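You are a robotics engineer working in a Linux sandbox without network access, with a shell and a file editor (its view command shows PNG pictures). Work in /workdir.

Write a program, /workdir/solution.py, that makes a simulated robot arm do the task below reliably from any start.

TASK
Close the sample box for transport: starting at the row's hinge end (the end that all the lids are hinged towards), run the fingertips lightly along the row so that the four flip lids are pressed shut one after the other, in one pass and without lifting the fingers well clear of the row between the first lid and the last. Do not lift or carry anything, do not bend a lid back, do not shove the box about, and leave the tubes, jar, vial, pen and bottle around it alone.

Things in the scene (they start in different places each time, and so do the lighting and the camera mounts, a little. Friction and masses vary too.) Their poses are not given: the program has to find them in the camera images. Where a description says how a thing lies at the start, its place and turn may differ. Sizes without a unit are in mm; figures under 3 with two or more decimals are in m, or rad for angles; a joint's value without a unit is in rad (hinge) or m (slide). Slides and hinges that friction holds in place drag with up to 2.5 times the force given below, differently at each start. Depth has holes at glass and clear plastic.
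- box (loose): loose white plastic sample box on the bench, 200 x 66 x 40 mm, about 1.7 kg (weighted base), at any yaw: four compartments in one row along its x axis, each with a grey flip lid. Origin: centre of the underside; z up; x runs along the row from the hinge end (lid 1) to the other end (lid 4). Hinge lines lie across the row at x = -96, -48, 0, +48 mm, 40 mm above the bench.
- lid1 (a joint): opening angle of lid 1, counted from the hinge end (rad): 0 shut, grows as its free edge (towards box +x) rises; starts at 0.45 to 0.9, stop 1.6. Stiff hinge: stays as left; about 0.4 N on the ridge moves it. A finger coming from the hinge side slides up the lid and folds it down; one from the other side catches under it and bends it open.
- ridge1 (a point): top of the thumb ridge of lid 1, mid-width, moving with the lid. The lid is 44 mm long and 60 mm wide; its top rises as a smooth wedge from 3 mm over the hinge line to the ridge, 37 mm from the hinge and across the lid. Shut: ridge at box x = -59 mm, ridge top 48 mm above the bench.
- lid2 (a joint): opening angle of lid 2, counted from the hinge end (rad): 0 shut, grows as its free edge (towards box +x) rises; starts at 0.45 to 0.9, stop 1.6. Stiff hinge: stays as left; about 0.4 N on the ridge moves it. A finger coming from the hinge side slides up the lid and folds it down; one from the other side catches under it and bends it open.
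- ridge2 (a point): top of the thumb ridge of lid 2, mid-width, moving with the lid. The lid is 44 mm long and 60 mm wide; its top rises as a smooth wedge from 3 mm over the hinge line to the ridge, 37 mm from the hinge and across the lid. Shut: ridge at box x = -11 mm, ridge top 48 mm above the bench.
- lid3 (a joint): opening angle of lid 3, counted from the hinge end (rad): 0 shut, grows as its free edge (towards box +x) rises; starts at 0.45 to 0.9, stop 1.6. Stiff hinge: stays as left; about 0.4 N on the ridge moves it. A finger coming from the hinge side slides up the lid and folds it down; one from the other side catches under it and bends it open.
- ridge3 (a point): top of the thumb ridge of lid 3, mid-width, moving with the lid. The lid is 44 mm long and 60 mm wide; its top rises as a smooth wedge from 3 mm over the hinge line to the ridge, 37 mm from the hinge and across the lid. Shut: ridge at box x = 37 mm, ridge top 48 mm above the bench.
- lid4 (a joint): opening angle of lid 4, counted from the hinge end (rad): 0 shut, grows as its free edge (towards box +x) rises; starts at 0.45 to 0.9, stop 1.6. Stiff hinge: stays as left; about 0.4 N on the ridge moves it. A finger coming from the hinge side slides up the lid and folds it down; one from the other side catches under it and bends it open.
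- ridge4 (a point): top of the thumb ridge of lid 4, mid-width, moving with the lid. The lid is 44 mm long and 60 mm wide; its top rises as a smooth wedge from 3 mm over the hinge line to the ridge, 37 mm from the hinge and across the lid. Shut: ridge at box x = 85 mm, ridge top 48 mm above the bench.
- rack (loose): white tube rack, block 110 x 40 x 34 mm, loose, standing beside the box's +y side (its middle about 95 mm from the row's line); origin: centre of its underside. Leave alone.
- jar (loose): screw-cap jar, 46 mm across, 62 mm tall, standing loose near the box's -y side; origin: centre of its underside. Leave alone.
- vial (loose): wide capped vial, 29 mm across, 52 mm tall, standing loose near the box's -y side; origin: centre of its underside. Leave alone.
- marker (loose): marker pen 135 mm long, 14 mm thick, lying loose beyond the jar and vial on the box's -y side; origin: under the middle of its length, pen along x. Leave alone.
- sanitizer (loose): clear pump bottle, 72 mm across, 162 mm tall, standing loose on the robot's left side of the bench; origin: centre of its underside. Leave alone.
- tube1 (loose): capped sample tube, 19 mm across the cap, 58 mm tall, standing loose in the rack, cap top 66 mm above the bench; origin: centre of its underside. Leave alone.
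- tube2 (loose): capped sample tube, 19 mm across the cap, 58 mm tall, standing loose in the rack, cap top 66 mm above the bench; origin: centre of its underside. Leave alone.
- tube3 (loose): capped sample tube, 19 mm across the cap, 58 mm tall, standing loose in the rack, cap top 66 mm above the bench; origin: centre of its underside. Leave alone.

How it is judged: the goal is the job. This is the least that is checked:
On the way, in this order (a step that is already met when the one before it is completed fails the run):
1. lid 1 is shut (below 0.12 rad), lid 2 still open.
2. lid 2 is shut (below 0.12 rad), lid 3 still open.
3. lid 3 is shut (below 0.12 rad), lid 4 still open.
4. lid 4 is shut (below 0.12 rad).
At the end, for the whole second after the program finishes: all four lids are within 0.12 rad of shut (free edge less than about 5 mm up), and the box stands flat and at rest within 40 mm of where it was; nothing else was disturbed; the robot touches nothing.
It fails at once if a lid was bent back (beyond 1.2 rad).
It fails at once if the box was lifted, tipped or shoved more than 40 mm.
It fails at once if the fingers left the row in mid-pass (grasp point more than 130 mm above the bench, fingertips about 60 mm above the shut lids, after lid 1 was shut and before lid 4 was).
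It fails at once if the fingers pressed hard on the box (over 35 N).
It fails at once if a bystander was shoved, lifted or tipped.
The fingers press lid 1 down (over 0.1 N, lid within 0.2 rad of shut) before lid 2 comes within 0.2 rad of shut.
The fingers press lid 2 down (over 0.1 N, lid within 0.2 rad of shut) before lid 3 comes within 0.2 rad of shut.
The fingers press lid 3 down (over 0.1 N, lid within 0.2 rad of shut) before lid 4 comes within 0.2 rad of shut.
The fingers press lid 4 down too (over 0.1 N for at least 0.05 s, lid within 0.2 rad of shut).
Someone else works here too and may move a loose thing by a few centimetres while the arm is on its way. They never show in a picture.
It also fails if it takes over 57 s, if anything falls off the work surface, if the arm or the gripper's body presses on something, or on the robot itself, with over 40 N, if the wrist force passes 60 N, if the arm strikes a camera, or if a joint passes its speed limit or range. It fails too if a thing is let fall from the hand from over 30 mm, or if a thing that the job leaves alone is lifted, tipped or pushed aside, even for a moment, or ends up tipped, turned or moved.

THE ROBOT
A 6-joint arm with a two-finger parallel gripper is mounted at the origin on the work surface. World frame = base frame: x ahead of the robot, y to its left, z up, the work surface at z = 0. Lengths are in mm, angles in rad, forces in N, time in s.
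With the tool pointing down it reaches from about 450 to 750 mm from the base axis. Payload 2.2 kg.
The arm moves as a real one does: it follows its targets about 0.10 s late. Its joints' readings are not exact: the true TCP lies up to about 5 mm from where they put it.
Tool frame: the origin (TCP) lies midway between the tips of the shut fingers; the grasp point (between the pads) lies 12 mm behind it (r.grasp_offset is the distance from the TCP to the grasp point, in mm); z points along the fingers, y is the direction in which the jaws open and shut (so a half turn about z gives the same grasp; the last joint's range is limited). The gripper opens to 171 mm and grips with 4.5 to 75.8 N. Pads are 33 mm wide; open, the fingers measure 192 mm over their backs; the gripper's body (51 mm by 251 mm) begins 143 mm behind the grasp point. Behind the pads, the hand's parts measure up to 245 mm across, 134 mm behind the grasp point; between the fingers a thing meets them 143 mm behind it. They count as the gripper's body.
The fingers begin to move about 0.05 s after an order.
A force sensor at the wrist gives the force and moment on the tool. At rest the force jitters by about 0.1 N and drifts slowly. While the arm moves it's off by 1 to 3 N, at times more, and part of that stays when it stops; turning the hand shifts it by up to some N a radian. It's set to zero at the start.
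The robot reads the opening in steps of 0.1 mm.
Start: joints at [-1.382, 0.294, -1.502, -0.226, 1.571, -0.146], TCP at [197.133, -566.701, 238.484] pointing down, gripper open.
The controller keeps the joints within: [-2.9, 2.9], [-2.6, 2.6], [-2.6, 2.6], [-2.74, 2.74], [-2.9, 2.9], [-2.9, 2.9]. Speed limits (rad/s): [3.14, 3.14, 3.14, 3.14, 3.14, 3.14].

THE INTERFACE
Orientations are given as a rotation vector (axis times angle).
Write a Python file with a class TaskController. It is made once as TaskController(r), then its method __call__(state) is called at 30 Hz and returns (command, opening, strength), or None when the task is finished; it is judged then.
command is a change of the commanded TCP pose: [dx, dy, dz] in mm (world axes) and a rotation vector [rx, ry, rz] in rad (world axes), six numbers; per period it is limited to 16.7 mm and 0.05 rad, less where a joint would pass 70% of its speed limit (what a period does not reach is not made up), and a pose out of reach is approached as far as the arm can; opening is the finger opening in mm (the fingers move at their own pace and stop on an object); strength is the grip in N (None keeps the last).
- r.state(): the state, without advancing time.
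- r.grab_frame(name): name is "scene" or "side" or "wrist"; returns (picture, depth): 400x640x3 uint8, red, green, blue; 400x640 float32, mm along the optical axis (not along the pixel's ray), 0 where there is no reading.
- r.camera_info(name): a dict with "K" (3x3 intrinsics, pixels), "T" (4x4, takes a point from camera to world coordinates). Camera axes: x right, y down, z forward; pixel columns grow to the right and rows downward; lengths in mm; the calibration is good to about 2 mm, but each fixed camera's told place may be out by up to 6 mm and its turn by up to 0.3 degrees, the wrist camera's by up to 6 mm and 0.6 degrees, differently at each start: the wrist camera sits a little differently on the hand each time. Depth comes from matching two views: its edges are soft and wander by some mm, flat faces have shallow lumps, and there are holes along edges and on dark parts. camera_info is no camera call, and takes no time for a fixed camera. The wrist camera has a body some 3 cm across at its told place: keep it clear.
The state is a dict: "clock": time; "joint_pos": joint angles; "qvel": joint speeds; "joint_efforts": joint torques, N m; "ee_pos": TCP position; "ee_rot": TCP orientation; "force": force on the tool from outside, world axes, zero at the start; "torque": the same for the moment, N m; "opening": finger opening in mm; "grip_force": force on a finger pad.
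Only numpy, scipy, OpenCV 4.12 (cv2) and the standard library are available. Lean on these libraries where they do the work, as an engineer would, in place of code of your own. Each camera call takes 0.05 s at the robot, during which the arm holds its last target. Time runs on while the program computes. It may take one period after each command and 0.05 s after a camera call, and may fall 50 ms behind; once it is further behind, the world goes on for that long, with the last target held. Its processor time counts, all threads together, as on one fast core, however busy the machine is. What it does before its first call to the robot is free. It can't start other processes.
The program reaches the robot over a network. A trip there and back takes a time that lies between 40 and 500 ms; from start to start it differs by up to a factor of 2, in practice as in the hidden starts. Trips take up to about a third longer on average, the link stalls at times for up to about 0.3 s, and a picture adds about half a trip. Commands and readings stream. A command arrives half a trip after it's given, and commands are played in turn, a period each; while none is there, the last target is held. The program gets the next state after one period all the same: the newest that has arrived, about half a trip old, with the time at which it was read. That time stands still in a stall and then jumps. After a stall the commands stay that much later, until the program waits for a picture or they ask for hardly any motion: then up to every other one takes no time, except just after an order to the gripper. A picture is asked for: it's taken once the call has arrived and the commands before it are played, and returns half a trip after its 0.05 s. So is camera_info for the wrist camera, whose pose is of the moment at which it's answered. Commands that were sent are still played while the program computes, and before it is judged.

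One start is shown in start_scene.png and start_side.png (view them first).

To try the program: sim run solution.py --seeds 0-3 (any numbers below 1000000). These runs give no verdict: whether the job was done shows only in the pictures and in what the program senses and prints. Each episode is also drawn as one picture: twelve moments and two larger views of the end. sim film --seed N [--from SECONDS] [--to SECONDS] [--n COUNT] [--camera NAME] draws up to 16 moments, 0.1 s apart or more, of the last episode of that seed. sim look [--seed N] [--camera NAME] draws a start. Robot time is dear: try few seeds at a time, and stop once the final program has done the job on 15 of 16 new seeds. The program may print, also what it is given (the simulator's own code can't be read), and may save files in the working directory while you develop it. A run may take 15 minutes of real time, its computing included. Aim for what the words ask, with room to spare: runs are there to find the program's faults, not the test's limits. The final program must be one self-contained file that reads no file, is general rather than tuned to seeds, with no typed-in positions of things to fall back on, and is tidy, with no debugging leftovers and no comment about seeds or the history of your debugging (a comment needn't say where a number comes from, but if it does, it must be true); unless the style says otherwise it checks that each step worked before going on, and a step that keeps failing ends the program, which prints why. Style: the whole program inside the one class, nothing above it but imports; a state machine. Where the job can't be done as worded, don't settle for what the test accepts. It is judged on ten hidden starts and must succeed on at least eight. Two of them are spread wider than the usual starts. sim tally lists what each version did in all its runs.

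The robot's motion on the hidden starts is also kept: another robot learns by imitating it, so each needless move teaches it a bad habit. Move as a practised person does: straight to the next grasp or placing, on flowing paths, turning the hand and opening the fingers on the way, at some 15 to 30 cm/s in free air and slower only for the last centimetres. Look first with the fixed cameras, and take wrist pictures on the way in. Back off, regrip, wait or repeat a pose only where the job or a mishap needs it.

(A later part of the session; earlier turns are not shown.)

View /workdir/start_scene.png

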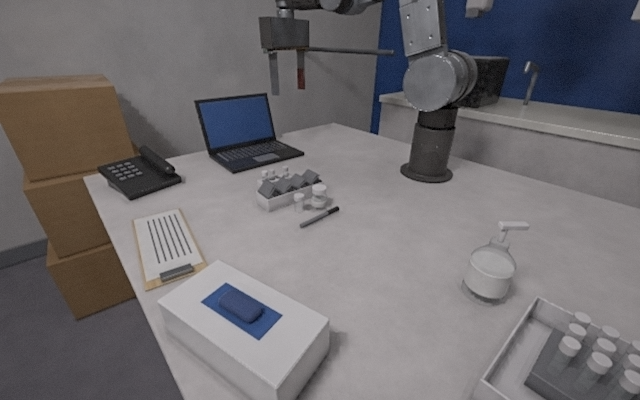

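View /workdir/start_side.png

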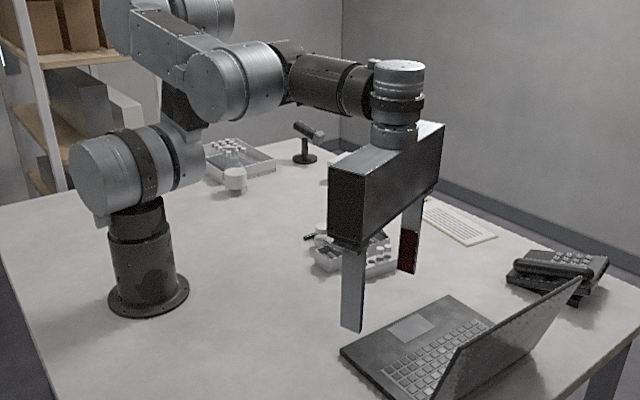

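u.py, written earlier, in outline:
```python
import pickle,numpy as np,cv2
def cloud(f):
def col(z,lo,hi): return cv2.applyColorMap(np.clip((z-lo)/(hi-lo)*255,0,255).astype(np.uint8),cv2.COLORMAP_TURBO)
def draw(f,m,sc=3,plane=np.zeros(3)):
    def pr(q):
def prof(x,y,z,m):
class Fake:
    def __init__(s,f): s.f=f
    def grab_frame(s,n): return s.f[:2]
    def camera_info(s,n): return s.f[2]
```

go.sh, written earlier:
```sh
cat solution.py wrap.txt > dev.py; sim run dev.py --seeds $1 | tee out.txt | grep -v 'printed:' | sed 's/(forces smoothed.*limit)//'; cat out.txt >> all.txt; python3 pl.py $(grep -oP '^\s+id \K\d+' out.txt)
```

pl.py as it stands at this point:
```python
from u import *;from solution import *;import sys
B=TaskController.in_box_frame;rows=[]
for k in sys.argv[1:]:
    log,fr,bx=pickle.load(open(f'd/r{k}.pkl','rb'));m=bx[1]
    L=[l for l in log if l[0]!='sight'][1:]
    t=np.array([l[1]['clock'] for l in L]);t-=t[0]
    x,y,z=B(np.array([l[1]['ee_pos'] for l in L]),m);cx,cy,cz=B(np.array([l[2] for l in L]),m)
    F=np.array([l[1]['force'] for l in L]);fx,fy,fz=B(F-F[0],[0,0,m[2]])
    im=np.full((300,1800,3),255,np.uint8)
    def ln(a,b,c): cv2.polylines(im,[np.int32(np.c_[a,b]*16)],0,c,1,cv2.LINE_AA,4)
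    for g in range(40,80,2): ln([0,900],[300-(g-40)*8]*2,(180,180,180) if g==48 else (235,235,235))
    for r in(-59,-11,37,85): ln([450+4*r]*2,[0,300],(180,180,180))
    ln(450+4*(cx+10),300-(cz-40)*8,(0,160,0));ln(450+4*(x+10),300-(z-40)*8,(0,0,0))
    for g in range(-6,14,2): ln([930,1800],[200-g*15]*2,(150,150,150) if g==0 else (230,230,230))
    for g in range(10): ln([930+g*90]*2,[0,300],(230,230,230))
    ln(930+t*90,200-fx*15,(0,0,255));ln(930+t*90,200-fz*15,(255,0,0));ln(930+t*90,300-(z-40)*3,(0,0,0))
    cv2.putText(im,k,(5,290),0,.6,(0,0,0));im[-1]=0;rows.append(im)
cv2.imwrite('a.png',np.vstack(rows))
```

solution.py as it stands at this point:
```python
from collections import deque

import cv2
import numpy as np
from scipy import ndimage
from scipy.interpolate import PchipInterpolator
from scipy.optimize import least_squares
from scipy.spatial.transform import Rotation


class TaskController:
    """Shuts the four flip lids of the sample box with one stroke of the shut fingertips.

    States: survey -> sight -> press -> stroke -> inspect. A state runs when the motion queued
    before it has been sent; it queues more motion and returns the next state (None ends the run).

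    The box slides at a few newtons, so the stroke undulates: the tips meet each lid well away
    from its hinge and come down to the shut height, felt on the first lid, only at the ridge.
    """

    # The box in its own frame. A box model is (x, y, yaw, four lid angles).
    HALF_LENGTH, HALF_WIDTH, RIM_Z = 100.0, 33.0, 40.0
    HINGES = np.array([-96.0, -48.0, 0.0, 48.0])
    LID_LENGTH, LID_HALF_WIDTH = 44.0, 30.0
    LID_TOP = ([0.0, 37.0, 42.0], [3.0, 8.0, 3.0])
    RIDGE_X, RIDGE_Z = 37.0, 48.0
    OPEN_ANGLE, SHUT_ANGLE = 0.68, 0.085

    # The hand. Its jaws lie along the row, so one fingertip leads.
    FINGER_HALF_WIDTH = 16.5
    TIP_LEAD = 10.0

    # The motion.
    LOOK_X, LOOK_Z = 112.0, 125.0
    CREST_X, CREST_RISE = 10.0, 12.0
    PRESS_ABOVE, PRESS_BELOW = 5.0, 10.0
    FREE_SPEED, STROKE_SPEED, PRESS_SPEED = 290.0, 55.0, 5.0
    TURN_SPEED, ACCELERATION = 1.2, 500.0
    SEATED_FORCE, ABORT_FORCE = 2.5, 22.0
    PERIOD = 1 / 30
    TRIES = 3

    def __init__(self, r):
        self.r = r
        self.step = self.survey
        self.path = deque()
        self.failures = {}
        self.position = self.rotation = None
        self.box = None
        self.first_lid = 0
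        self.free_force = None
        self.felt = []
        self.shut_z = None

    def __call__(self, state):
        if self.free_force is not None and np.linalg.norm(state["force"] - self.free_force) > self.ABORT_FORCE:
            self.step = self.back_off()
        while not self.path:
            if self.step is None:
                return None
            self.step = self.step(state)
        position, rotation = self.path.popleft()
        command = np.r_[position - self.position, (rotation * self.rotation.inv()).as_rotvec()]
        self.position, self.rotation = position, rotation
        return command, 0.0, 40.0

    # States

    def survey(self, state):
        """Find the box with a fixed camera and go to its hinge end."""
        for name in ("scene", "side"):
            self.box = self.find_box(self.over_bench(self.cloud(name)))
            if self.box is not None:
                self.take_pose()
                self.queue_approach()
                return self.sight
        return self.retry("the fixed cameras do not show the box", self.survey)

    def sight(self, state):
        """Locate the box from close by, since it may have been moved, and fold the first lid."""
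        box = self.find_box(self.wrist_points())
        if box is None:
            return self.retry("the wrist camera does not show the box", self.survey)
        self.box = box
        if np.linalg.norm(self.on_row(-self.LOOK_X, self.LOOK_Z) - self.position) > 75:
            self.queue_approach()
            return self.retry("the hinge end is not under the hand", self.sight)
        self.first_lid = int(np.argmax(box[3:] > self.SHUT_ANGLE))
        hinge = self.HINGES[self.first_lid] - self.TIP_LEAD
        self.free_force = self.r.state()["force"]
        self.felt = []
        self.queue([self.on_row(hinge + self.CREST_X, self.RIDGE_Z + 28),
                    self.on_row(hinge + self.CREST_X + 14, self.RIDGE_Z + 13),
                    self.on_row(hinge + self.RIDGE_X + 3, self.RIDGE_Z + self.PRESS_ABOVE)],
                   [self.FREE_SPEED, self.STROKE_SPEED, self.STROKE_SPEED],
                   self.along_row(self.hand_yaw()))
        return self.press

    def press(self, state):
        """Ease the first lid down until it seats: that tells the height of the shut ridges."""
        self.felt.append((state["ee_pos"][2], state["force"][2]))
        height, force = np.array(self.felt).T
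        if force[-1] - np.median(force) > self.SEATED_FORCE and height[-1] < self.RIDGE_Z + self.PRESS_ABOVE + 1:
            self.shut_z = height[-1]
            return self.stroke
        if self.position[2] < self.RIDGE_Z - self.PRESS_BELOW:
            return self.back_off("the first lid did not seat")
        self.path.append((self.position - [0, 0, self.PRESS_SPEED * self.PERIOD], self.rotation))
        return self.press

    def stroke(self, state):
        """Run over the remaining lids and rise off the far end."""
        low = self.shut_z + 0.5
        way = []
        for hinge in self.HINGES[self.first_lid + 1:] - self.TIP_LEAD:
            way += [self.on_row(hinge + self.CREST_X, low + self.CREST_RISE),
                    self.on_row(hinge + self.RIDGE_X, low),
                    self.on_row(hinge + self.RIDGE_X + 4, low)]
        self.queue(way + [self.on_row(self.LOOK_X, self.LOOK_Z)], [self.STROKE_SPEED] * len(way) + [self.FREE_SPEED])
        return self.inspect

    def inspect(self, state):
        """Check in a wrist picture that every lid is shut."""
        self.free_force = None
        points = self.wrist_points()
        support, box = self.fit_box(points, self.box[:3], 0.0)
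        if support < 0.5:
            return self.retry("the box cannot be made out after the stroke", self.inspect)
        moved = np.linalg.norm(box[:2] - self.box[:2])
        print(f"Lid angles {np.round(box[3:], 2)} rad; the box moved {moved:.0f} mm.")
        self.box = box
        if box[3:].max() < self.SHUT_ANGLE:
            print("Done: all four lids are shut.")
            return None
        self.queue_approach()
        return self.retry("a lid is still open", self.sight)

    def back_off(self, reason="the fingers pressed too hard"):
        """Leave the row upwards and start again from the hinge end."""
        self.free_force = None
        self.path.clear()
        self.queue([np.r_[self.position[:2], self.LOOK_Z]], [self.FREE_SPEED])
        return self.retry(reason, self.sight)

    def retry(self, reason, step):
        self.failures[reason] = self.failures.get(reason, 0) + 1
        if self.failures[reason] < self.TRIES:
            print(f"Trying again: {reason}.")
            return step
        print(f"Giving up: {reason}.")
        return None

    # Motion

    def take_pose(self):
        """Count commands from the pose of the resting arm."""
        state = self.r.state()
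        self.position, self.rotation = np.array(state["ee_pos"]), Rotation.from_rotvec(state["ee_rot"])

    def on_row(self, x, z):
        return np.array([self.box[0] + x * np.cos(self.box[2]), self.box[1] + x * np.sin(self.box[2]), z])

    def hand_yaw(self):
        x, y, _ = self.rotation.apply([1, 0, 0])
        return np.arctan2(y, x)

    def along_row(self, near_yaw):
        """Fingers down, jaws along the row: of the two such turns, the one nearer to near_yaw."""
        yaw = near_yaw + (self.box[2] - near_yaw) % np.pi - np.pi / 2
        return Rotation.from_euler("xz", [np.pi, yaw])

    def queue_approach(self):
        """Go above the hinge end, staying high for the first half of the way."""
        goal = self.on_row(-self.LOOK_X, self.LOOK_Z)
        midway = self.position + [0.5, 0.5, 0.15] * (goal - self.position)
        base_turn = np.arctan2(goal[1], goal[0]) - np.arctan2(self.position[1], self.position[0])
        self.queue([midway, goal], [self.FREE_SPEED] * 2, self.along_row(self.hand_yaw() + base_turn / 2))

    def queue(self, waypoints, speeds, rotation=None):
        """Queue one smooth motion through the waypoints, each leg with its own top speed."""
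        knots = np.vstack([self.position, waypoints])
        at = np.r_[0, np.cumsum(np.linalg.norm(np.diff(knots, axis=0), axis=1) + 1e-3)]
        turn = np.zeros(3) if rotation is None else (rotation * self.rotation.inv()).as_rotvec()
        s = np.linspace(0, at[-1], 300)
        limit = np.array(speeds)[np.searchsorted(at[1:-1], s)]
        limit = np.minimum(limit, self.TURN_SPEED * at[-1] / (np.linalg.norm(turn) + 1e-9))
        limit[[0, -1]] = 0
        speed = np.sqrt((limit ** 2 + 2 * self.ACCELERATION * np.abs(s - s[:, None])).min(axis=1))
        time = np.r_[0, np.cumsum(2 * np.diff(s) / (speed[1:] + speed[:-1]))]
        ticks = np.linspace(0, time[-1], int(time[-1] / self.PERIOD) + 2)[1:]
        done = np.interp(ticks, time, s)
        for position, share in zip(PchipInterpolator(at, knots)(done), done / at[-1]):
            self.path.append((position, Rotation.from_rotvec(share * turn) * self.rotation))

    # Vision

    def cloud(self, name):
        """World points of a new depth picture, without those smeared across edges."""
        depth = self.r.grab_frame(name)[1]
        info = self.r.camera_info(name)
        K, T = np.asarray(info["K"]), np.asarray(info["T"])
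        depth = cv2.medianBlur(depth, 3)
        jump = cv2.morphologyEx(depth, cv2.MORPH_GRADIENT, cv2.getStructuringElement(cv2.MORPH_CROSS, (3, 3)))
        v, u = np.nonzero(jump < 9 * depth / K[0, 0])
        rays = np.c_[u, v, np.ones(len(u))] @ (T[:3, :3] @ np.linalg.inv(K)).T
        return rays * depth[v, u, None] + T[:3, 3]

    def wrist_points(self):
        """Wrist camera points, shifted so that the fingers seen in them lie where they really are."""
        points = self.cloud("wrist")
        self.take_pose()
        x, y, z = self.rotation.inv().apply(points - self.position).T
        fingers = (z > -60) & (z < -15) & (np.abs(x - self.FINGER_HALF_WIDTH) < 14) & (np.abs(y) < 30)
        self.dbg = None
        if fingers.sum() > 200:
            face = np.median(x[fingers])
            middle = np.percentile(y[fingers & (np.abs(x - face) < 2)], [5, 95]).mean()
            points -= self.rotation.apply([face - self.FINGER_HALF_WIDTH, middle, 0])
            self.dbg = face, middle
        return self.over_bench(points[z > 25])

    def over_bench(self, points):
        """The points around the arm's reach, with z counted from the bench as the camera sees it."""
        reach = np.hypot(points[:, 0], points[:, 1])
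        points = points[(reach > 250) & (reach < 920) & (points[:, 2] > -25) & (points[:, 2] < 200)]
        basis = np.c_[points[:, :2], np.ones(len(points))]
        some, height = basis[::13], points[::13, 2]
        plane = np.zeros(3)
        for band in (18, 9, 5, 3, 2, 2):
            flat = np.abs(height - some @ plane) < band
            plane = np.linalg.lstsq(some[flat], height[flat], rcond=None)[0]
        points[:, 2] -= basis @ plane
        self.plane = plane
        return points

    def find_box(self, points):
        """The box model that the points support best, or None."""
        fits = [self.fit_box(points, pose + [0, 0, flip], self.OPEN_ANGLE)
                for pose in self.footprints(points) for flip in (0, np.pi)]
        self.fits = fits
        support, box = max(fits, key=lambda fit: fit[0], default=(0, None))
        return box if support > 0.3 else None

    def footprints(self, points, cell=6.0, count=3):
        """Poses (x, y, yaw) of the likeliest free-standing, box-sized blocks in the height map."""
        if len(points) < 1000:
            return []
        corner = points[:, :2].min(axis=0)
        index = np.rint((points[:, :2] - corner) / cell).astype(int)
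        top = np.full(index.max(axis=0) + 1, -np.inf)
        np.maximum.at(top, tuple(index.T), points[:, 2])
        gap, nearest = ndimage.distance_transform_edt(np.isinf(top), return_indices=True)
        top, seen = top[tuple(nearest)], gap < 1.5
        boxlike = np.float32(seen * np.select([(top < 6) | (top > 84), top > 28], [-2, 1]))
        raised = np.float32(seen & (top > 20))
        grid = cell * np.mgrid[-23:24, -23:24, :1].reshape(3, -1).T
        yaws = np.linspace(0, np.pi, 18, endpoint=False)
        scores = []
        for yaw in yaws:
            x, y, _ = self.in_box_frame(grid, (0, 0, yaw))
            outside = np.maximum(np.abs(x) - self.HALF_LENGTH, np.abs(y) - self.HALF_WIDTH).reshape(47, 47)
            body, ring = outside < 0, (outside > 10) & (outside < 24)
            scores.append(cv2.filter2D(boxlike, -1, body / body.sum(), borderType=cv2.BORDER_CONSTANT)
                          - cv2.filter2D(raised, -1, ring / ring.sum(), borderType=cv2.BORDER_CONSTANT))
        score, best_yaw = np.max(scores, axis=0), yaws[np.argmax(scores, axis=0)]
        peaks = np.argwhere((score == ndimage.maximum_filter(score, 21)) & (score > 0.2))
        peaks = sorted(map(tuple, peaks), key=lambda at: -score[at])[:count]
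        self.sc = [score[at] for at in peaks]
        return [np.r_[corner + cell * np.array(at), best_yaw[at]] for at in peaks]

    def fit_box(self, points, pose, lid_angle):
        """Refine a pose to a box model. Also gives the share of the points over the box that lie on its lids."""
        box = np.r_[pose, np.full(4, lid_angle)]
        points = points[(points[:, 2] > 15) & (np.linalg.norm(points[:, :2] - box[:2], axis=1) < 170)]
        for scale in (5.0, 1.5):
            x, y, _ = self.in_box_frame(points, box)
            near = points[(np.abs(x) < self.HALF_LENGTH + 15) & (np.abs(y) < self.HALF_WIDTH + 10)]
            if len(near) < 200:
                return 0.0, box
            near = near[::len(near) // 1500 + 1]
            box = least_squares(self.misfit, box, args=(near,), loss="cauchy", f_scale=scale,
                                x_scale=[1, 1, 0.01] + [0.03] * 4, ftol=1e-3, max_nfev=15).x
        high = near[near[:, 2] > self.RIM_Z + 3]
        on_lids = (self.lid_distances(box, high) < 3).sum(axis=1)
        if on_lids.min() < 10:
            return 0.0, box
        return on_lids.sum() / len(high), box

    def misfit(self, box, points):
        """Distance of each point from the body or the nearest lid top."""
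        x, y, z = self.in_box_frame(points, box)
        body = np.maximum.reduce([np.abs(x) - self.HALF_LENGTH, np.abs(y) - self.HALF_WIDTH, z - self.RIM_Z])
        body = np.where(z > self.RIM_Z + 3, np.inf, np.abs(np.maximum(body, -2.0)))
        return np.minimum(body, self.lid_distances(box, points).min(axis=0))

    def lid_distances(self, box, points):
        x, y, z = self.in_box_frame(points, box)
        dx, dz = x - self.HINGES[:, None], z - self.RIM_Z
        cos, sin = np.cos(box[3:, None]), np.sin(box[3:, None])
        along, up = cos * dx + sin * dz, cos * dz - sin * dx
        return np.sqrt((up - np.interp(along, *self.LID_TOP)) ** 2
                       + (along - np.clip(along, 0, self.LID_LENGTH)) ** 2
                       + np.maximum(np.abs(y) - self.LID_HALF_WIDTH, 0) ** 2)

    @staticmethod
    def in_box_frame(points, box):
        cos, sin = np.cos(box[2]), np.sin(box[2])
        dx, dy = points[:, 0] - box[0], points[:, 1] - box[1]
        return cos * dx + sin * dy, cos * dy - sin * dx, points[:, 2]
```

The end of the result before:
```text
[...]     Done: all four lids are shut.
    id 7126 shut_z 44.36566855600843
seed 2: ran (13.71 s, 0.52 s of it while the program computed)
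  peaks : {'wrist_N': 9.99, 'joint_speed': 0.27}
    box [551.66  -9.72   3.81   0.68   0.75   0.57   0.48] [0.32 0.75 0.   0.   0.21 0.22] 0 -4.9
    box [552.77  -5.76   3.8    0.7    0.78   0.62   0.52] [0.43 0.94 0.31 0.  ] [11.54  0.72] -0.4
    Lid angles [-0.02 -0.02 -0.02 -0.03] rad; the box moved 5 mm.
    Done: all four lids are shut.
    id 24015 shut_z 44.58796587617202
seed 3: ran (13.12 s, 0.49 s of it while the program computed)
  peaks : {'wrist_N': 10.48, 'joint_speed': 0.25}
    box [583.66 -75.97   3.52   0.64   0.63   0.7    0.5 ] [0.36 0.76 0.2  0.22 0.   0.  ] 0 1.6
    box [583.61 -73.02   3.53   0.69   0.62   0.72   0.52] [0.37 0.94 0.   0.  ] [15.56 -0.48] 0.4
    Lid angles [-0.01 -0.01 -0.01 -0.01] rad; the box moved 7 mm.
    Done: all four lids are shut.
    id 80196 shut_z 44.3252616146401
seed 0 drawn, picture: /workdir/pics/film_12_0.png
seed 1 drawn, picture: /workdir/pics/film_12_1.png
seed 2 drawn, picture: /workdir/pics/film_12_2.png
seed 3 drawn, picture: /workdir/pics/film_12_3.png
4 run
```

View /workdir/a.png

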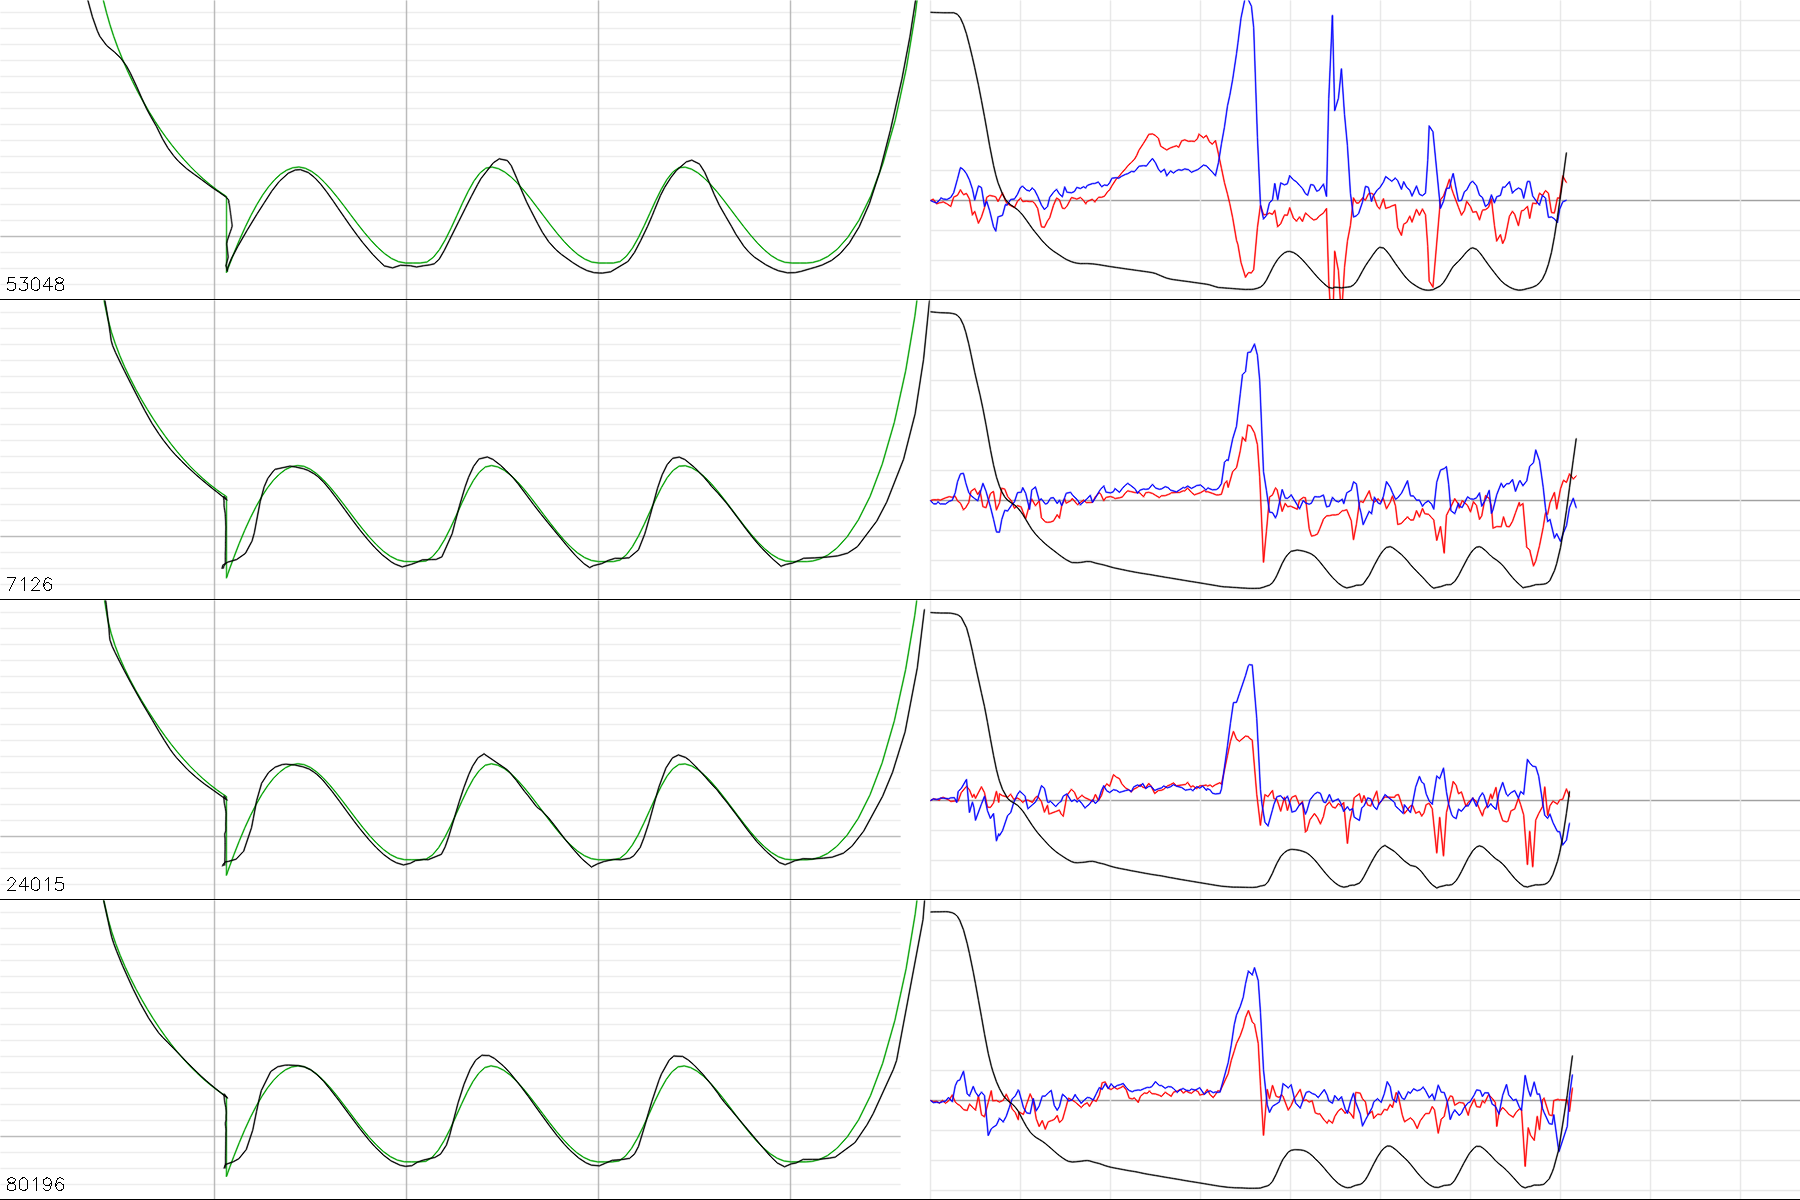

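```bash
cd /workdir; cat > ed.py <<'E'
s=open('solution.py').read()
def R(a,b):
    global s
    assert s.count(a)==1,a
    s=s.replace(a,b)
R('''    # The hand. Its jaws lie along the row, so one fingertip leads.
    FINGER_HALF_WIDTH = 16.5
    TIP_LEAD = 10.0

    # The motion.
    LOOK_X, LOOK_Z = 112.0, 125.0
    CREST_X, CREST_RISE = 10.0, 12.0
    PRESS_ABOVE, PRESS_BELOW = 5.0, 10.0
    FREE_SPEED, STROKE_SPEED, PRESS_SPEED = 290.0, 55.0, 5.0
''','''    # The hand. Its jaws lie along the row, so one fingertip's edge leads the TCP.
    FINGER_HALF_WIDTH = 16.5
    TIP_LEAD = 10.0

    # The motion. Places are (x along the row, z); CREST_X counts from each hinge.
    ENTRY, EXIT = (-100.0, 125.0), (97.0, 105.0)
    CREST_X, CREST_RISE, EASE_OFF = 10.0, 11.0, 1.3
    PRESS_FROM, PRESS_TO, PRESS_SLANT = 49.5, 38.0, 0.6
    FREE_SPEED, STROKE_SPEED, PRESS_SPEED = 290.0, 55.0, 4.0
''')
R("self.felt = []\n        self.shut_z","self.felt = {}\n        self.shut_z")
a=s.index("        if np.linalg.norm(self.on_row(-self.LOOK_X");b=s.index("    def inspect")
s=s[:a]+'''        if box[3:].max() < self.SHUT_ANGLE:
            return self.inspect
        if np.linalg.norm(self.on_row(*self.ENTRY) - self.position) > 70:
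            self.queue_approach()
            return self.retry("the hinge end is not under the hand", self.sight)
        self.first_lid = int(np.argmax(box[3:] >= self.SHUT_ANGLE))
        hinge = self.HINGES[self.first_lid] - self.TIP_LEAD
        self.free_force = self.r.state()["force"]
        self.felt = {}
        self.queue([self.on_row(hinge + self.CREST_X, self.PRESS_FROM + 26),
                    self.on_row(hinge + self.CREST_X + 12, self.PRESS_FROM + 10),
                    self.on_row(hinge + self.RIDGE_X, self.PRESS_FROM)],
                   [self.FREE_SPEED, self.STROKE_SPEED, self.STROKE_SPEED],
                   self.along_row(self.hand_yaw()))
        return self.press

    def press(self, state):
        """Ease the first lid down until it seats: that tells the height of the shut ridges.

        The tips keep advancing meanwhile; going straight down, their friction would jam the lid.
        """
        fresh = state["clock"] not in self.felt
        self.felt[state["clock"]] = state["force"][2]
        force = np.array(list(self.felt.values()))
        rise = force[-3:] - np.median(force)
        height = state["ee_pos"][2]
        if rise[-1] > self.SEATED_FORCE and rise.min() > self.SEATED_FORCE / 3 and height < self.RIDGE_Z + 6:
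            self.shut_z = height
            return self.stroke
        if self.position[2] < self.PRESS_TO:
            return self.back_off("the first lid did not seat")
        slant = self.on_row(self.PRESS_SLANT, -1) - self.on_row(0, 0)
        self.path.append((self.position + fresh * self.PRESS_SPEED * self.PERIOD * slant, self.rotation))
        return self.press

    def stroke(self, state):
        """Run over the remaining lids and rise off the far end."""
        low = self.shut_z + self.EASE_OFF
        way = []
        for hinge in self.HINGES[self.first_lid + 1:] - self.TIP_LEAD:
            way += [self.on_row(hinge + self.CREST_X, low + self.CREST_RISE),
                    self.on_row(hinge + self.RIDGE_X, low),
                    self.on_row(hinge + self.RIDGE_X + 4, low)]
        self.queue(way + [self.on_row(*self.EXIT)], [self.STROKE_SPEED] * len(way) + [self.FREE_SPEED], settle=True)
        return self.inspect

'''+s[b:]
R("self.position[:2], self.LOOK_Z]], [self.FREE_SPEED])","self.position[:2], self.EXIT[1]]], [self.FREE_SPEED], settle=True)")
R("goal = self.on_row(-self.LOOK_X, self.LOOK_Z)","goal = self.on_row(*self.ENTRY)")
R('''        self.queue([midway, goal], [self.FREE_SPEED] * 2, self.along_row(self.hand_yaw() + base_turn / 2))''','''        rotation = self.along_row(self.hand_yaw() + base_turn / 2)
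        self.queue([midway, goal], [self.FREE_SPEED] * 2, rotation, settle=True)''')
R('''rotation=None):
        """Queue one smooth motion through the waypoints, each leg with its own top speed."""''','''rotation=None, settle=False):
        """Queue one smooth motion through the waypoints, each leg with its own top speed.

        With settle, the lagging arm is given time to arrive, as a wrist picture needs.
        """''')
R('''        done = np.interp(ticks, time, s)
''','''        done = np.pad(np.interp(ticks, time, s), (0, 4 * settle), mode="edge")
''')
R('''        fits = [self.fit_box(points, pose + [0, 0, flip], self.OPEN_ANGLE)
                for pose in self.footprints(points) for flip in (0, np.pi)]
        self.fits = fits
        support, box = max(fits, key=lambda fit: fit[0], default=(0, None))
        return box if support > 0.3 else None
''','''        for pose in self.footprints(points):
            fits = [self.fit_box(points, pose + [0, 0, flip], self.OPEN_ANGLE) for flip in (0, np.pi)]
            support, box = max(fits, key=lambda fit: fit[0])
            if support > self.MIN_SUPPORT:
                return box
        return None
''')
R('"""The box model that the points support best, or None."""','"""The box model, or None. The slope of the lids tells the hinge end."""')
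R("support < 0.5:","support < self.MIN_SUPPORT:")
R("0.68, 0.085\n","0.68, 0.085\n    MIN_SUPPORT = 0.5\n")
R("        self.sc = [score[at] for at in peaks]\n","")
R("count=3","count=5")
R('''        for band in (18, 9, 5, 3, 2, 2):
            flat = np.abs(height - some @ plane) < band
''','''        for band in (18, 9, 5, 3, 2, 1, 1, 1, 1, 1):
            above = height - some @ plane
            flat = (above < band) & (above > -3 * band)
''')
open('solution.py','w').write(s)
E
python3 ed.py
cat > t6.py <<'E'
from u import *;from solution import *;import glob
for g in sorted(glob.glob('d/r*.pkl')):
    log,fr,bx=pickle.load(open(g,'rb'))
    C=TaskController(Fake(fr[-1]));p=C.wrist_points();print(g,C.fit_box(p,bx[-1][:3],0.),C.plane*[1e3,1e3,1])
E
python3 t6.py; sh go.sh 0,4-9
```

View /workdir/a.png

```text
d/r24015.pkl (np.float64(1.0010030090270812), array([547.76,  -5.64,   3.79,  -0.02,  -0.02,  -0.02,  -0.02])) [-16.71   5.9    8.69]
d/r53048.pkl (np.float64(1.0010183299389002), array([629.43, -93.94,   5.93,  -0.02,  -0.02,  -0.02,  -0.03])) [-2.23  6.06  5.34]
d/r7126.pkl (np.float64(0.9980119284294234), array([526.24,  26.1 ,   3.6 ,  -0.02,  -0.02,  -0.02,  -0.03])) [-13.12  10.63   9.02]
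d/r80196.pkl (np.float64(1.0), array([577.82, -69.81,   3.54,  -0.01,  -0.01,  -0.01,  -0.01])) [-10.28  13.5    7.78]
seed 0: ran (12.33 s, 0.58 s of it while the program computed)
  peaks : {'wrist_N': 10.11, 'joint_speed': 0.3}
    box [617.54 -97.82   5.9    0.62   0.78   0.56   0.52] [0.4  0.83] 0 1.0
    box [623.26 -89.61   5.93   0.63   0.78   0.54   0.46] [0.42 0.95] [12.65  1.14] 2.2
    Lid angles [-0.02 -0.02 -0.01 -0.01] rad; the box moved 2 mm.
    Done: all four lids are shut.
    id 53048 shut_z 44.5874991431532
seed 4: ran (13.06 s, 0.45 s of it while the program computed)
  peaks : {'wrist_N': 15.23, 'joint_speed': 0.22}
    box [536.51 121.78   0.91   0.63   0.6    0.85   0.63] [0.81 0.45] 0 4.0
    box [531.21 120.81   0.93   0.61   0.59   0.88   0.63] [0.96 0.31] [17.16 -0.31] -6.7
    Lid angles [-0.01  0.    0.02  0.01] rad; the box moved 2 mm.
    Done: all four lids are shut.
    id 19117 shut_z 44.980620716676206
seed 5: ran (13.25 s, 0.36 s of it while the program computed)
  peaks : {'wrist_N': 8.06, 'joint_speed': 0.22}
    box [629.04  80.88   4.22   0.68   0.56   0.78   0.74] [0.3 0.8] 0 3.7
    box [623.45  82.98   4.21   0.69   0.55   0.77   0.74] [0.42 0.95] [20.13  1.59] -4.0
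    Lid angles [-0.01  0.02  0.01 -0.01] rad; the box moved 3 mm.
    Done: all four lids are shut.
    id 9278 shut_z 44.37645978247248
seed 6: ran (12.68 s, 0.46 s of it while the program computed)
  peaks : {'wrist_N': 10.76, 'joint_speed': 0.19}
    box [ 600.27 -111.8     5.07    0.79    0.44    0.55    0.6 ] [0.27 0.78] 0 -1.9
    box [ 597.31 -107.08    5.08    0.85    0.5     0.58    0.64] [0.36 0.94] [14.68  1.05] -0.6
    Lid angles [-0.    0.01  0.01  0.01] rad; the box moved 4 mm.
    Done: all four lids are shut.
    id 17658 shut_z 44.629642652635525
seed 7: ran (11.95 s, 0.34 s of it while the program computed)
  peaks : {'wrist_N': 12.74, 'joint_speed': 0.2}
    box [519.37  -9.92   1.04   0.63   0.45   0.69   0.59] [0.73 0.4 ] 0 -0.2
    box [519.47  -7.98   1.07   0.79   0.6    0.87   0.69] [0.95 0.35] [15.5 -1.3] 2.8
    Lid angles [-0.02 -0.02 -0.02 -0.02] rad; the box moved 1 mm.
    Done: all four lids are shut.
    id 4034 shut_z 45.067596974396785
seed 8: ran (13.55 s, 0.35 s of it while the program computed)
  peaks : {'wrist_N': 10.5, 'joint_speed': 0.29}
    box [516.31 175.23   2.63   0.47   0.74   0.67   0.51] [0.86 0.32] 0 -2.4
    box [510.42 180.23   2.63   0.48   0.73   0.66   0.5 ] [0.95 0.4 ] [13.86 -1.78] 0.1
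    Lid angles [-0.01 -0.01 -0.01 -0.02] rad; the box moved 4 mm.
    Done: all four lids are shut.
    id 69433 shut_z 44.749271500742786
seed 9: ran (11.73 s, 0.36 s of it while the program computed)
  peaks : {'wrist_N': 9.99, 'joint_speed': 0.16}
    box [ 642.88 -143.81    0.8     0.57    0.36    0.33    0.44] [0.73 0.4 ] 0 -2.7
    box [ 645.12 -142.8     0.82    0.76    0.46    0.43    0.51] [0.94 0.42] [16.16  2.06] 0.4
    Lid angles [-0.02 -0.02 -0.01 -0.01] rad; the box moved 1 mm.
    Done: all four lids are shut.
    id 32067 shut_z 44.480863892310126
seed 0 drawn, picture: /workdir/pics/film_19_0.png
seed 4 drawn, picture: /workdir/pics/film_19_4.png
seed 5 drawn, picture: /workdir/pics/film_19_5.png
seed 6 drawn, picture: /workdir/pics/film_19_6.png
seed 7 drawn, picture: /workdir/pics/film_19_7.png
seed 8 drawn, picture: /workdir/pics/film_19_8.png
seed 9 drawn, picture: /workdir/pics/film_19_9.png
7 run
```

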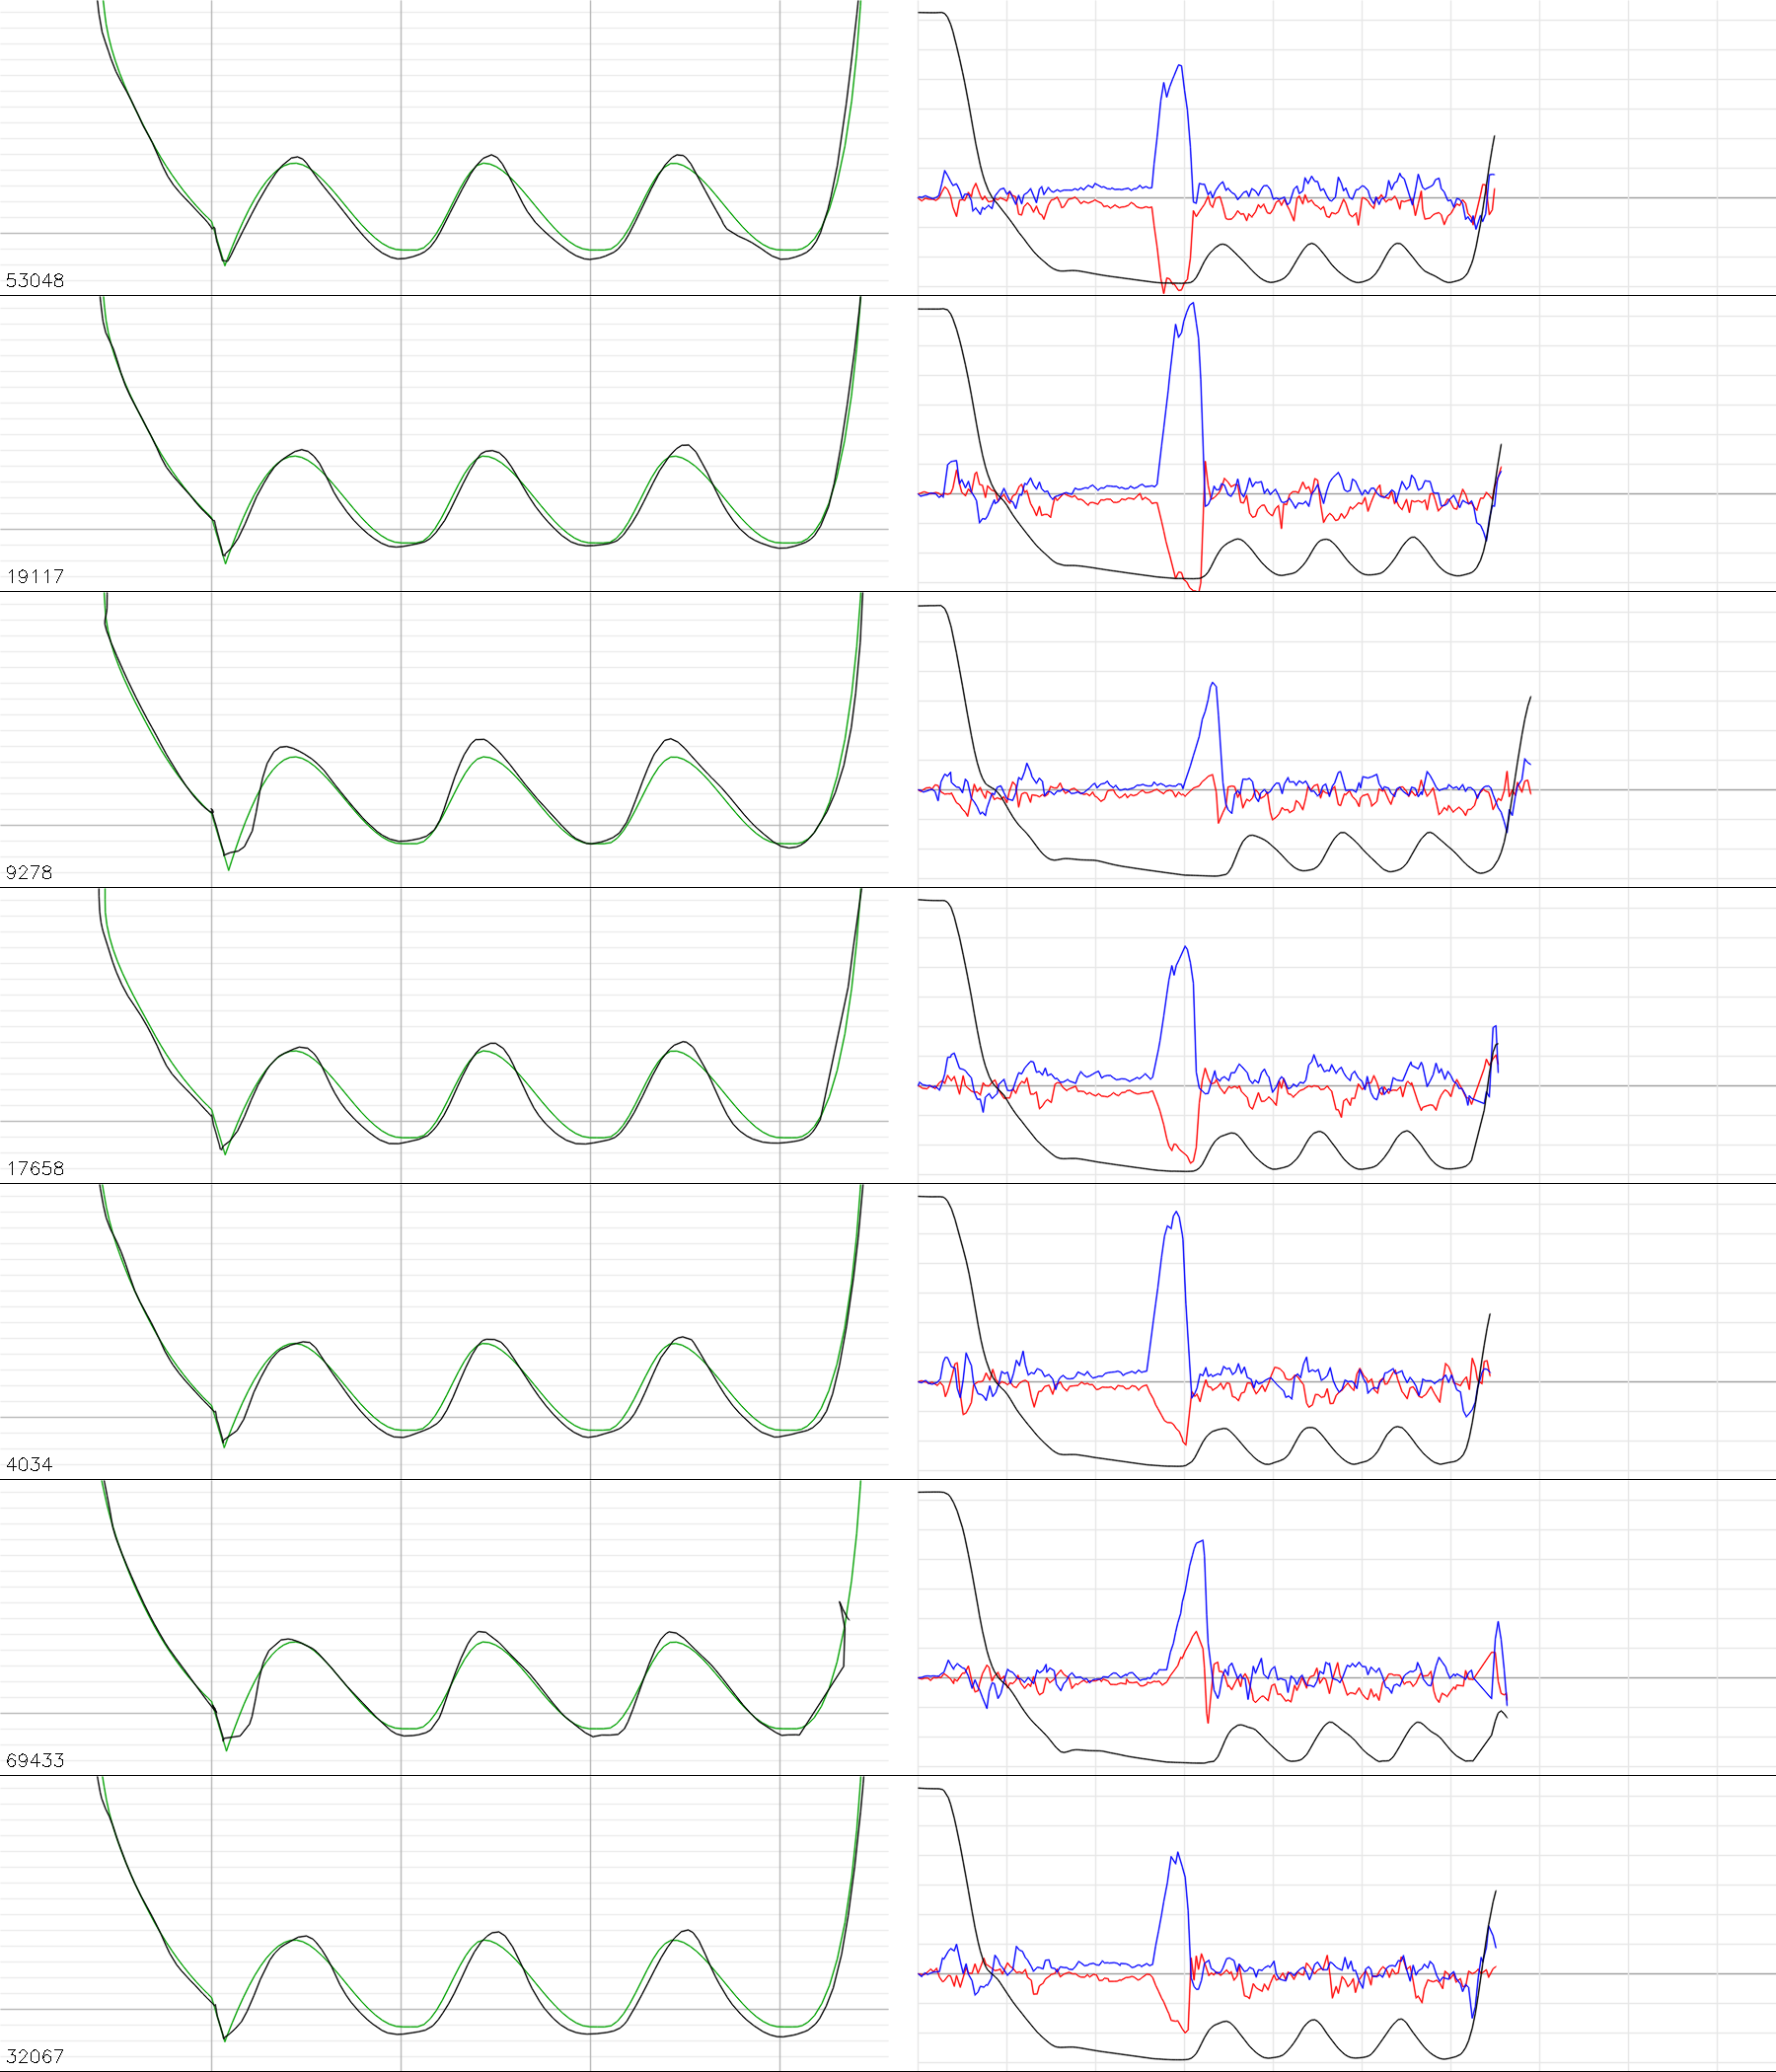

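```bash
cd /workdir; cat > by.py <<'E'
from u import *;from solution import *;import glob,sys
ims=[]
for g in ([f'd/r{k}.pkl' for k in sys.argv[1:]] or sorted(glob.glob('d/r*.pkl'))):
    log,fr,bx=pickle.load(open(g,'rb'));im=np.zeros((400,360,3),np.uint8)
    for c,f in enumerate((fr[0],fr[1],fr[-1])):
        C=TaskController(Fake(f));p=C.wrist_points() if c else C.over_bench(C.cloud(''))
        x,y,z=C.in_box_frame(p,bx[1]);k=(z>9)&(abs(x)<179)&(abs(y)<199)
        a=np.zeros((400,360),np.uint8);a[np.int32(200-y[k]),np.int32(180+x[k])]=255;im[...,c]=cv2.dilate(a,np.ones((2,2)))
    cv2.putText(im,g[3:-4],(3,395),0,.5,(255,255,255));im[:,0]=im[0]=128;ims.append(im)
n=5 if len(ims)<=10 else 4
ims+=[ims[0]*0]*(-len(ims)%n)
cv2.imwrite('b.png',np.vstack([np.hstack(ims[i:i+n]) for i in range(0,len(ims),n)]))
E
python3 by.py
```

View /workdir/b.png

View /workdir/pics/film_19_8.png

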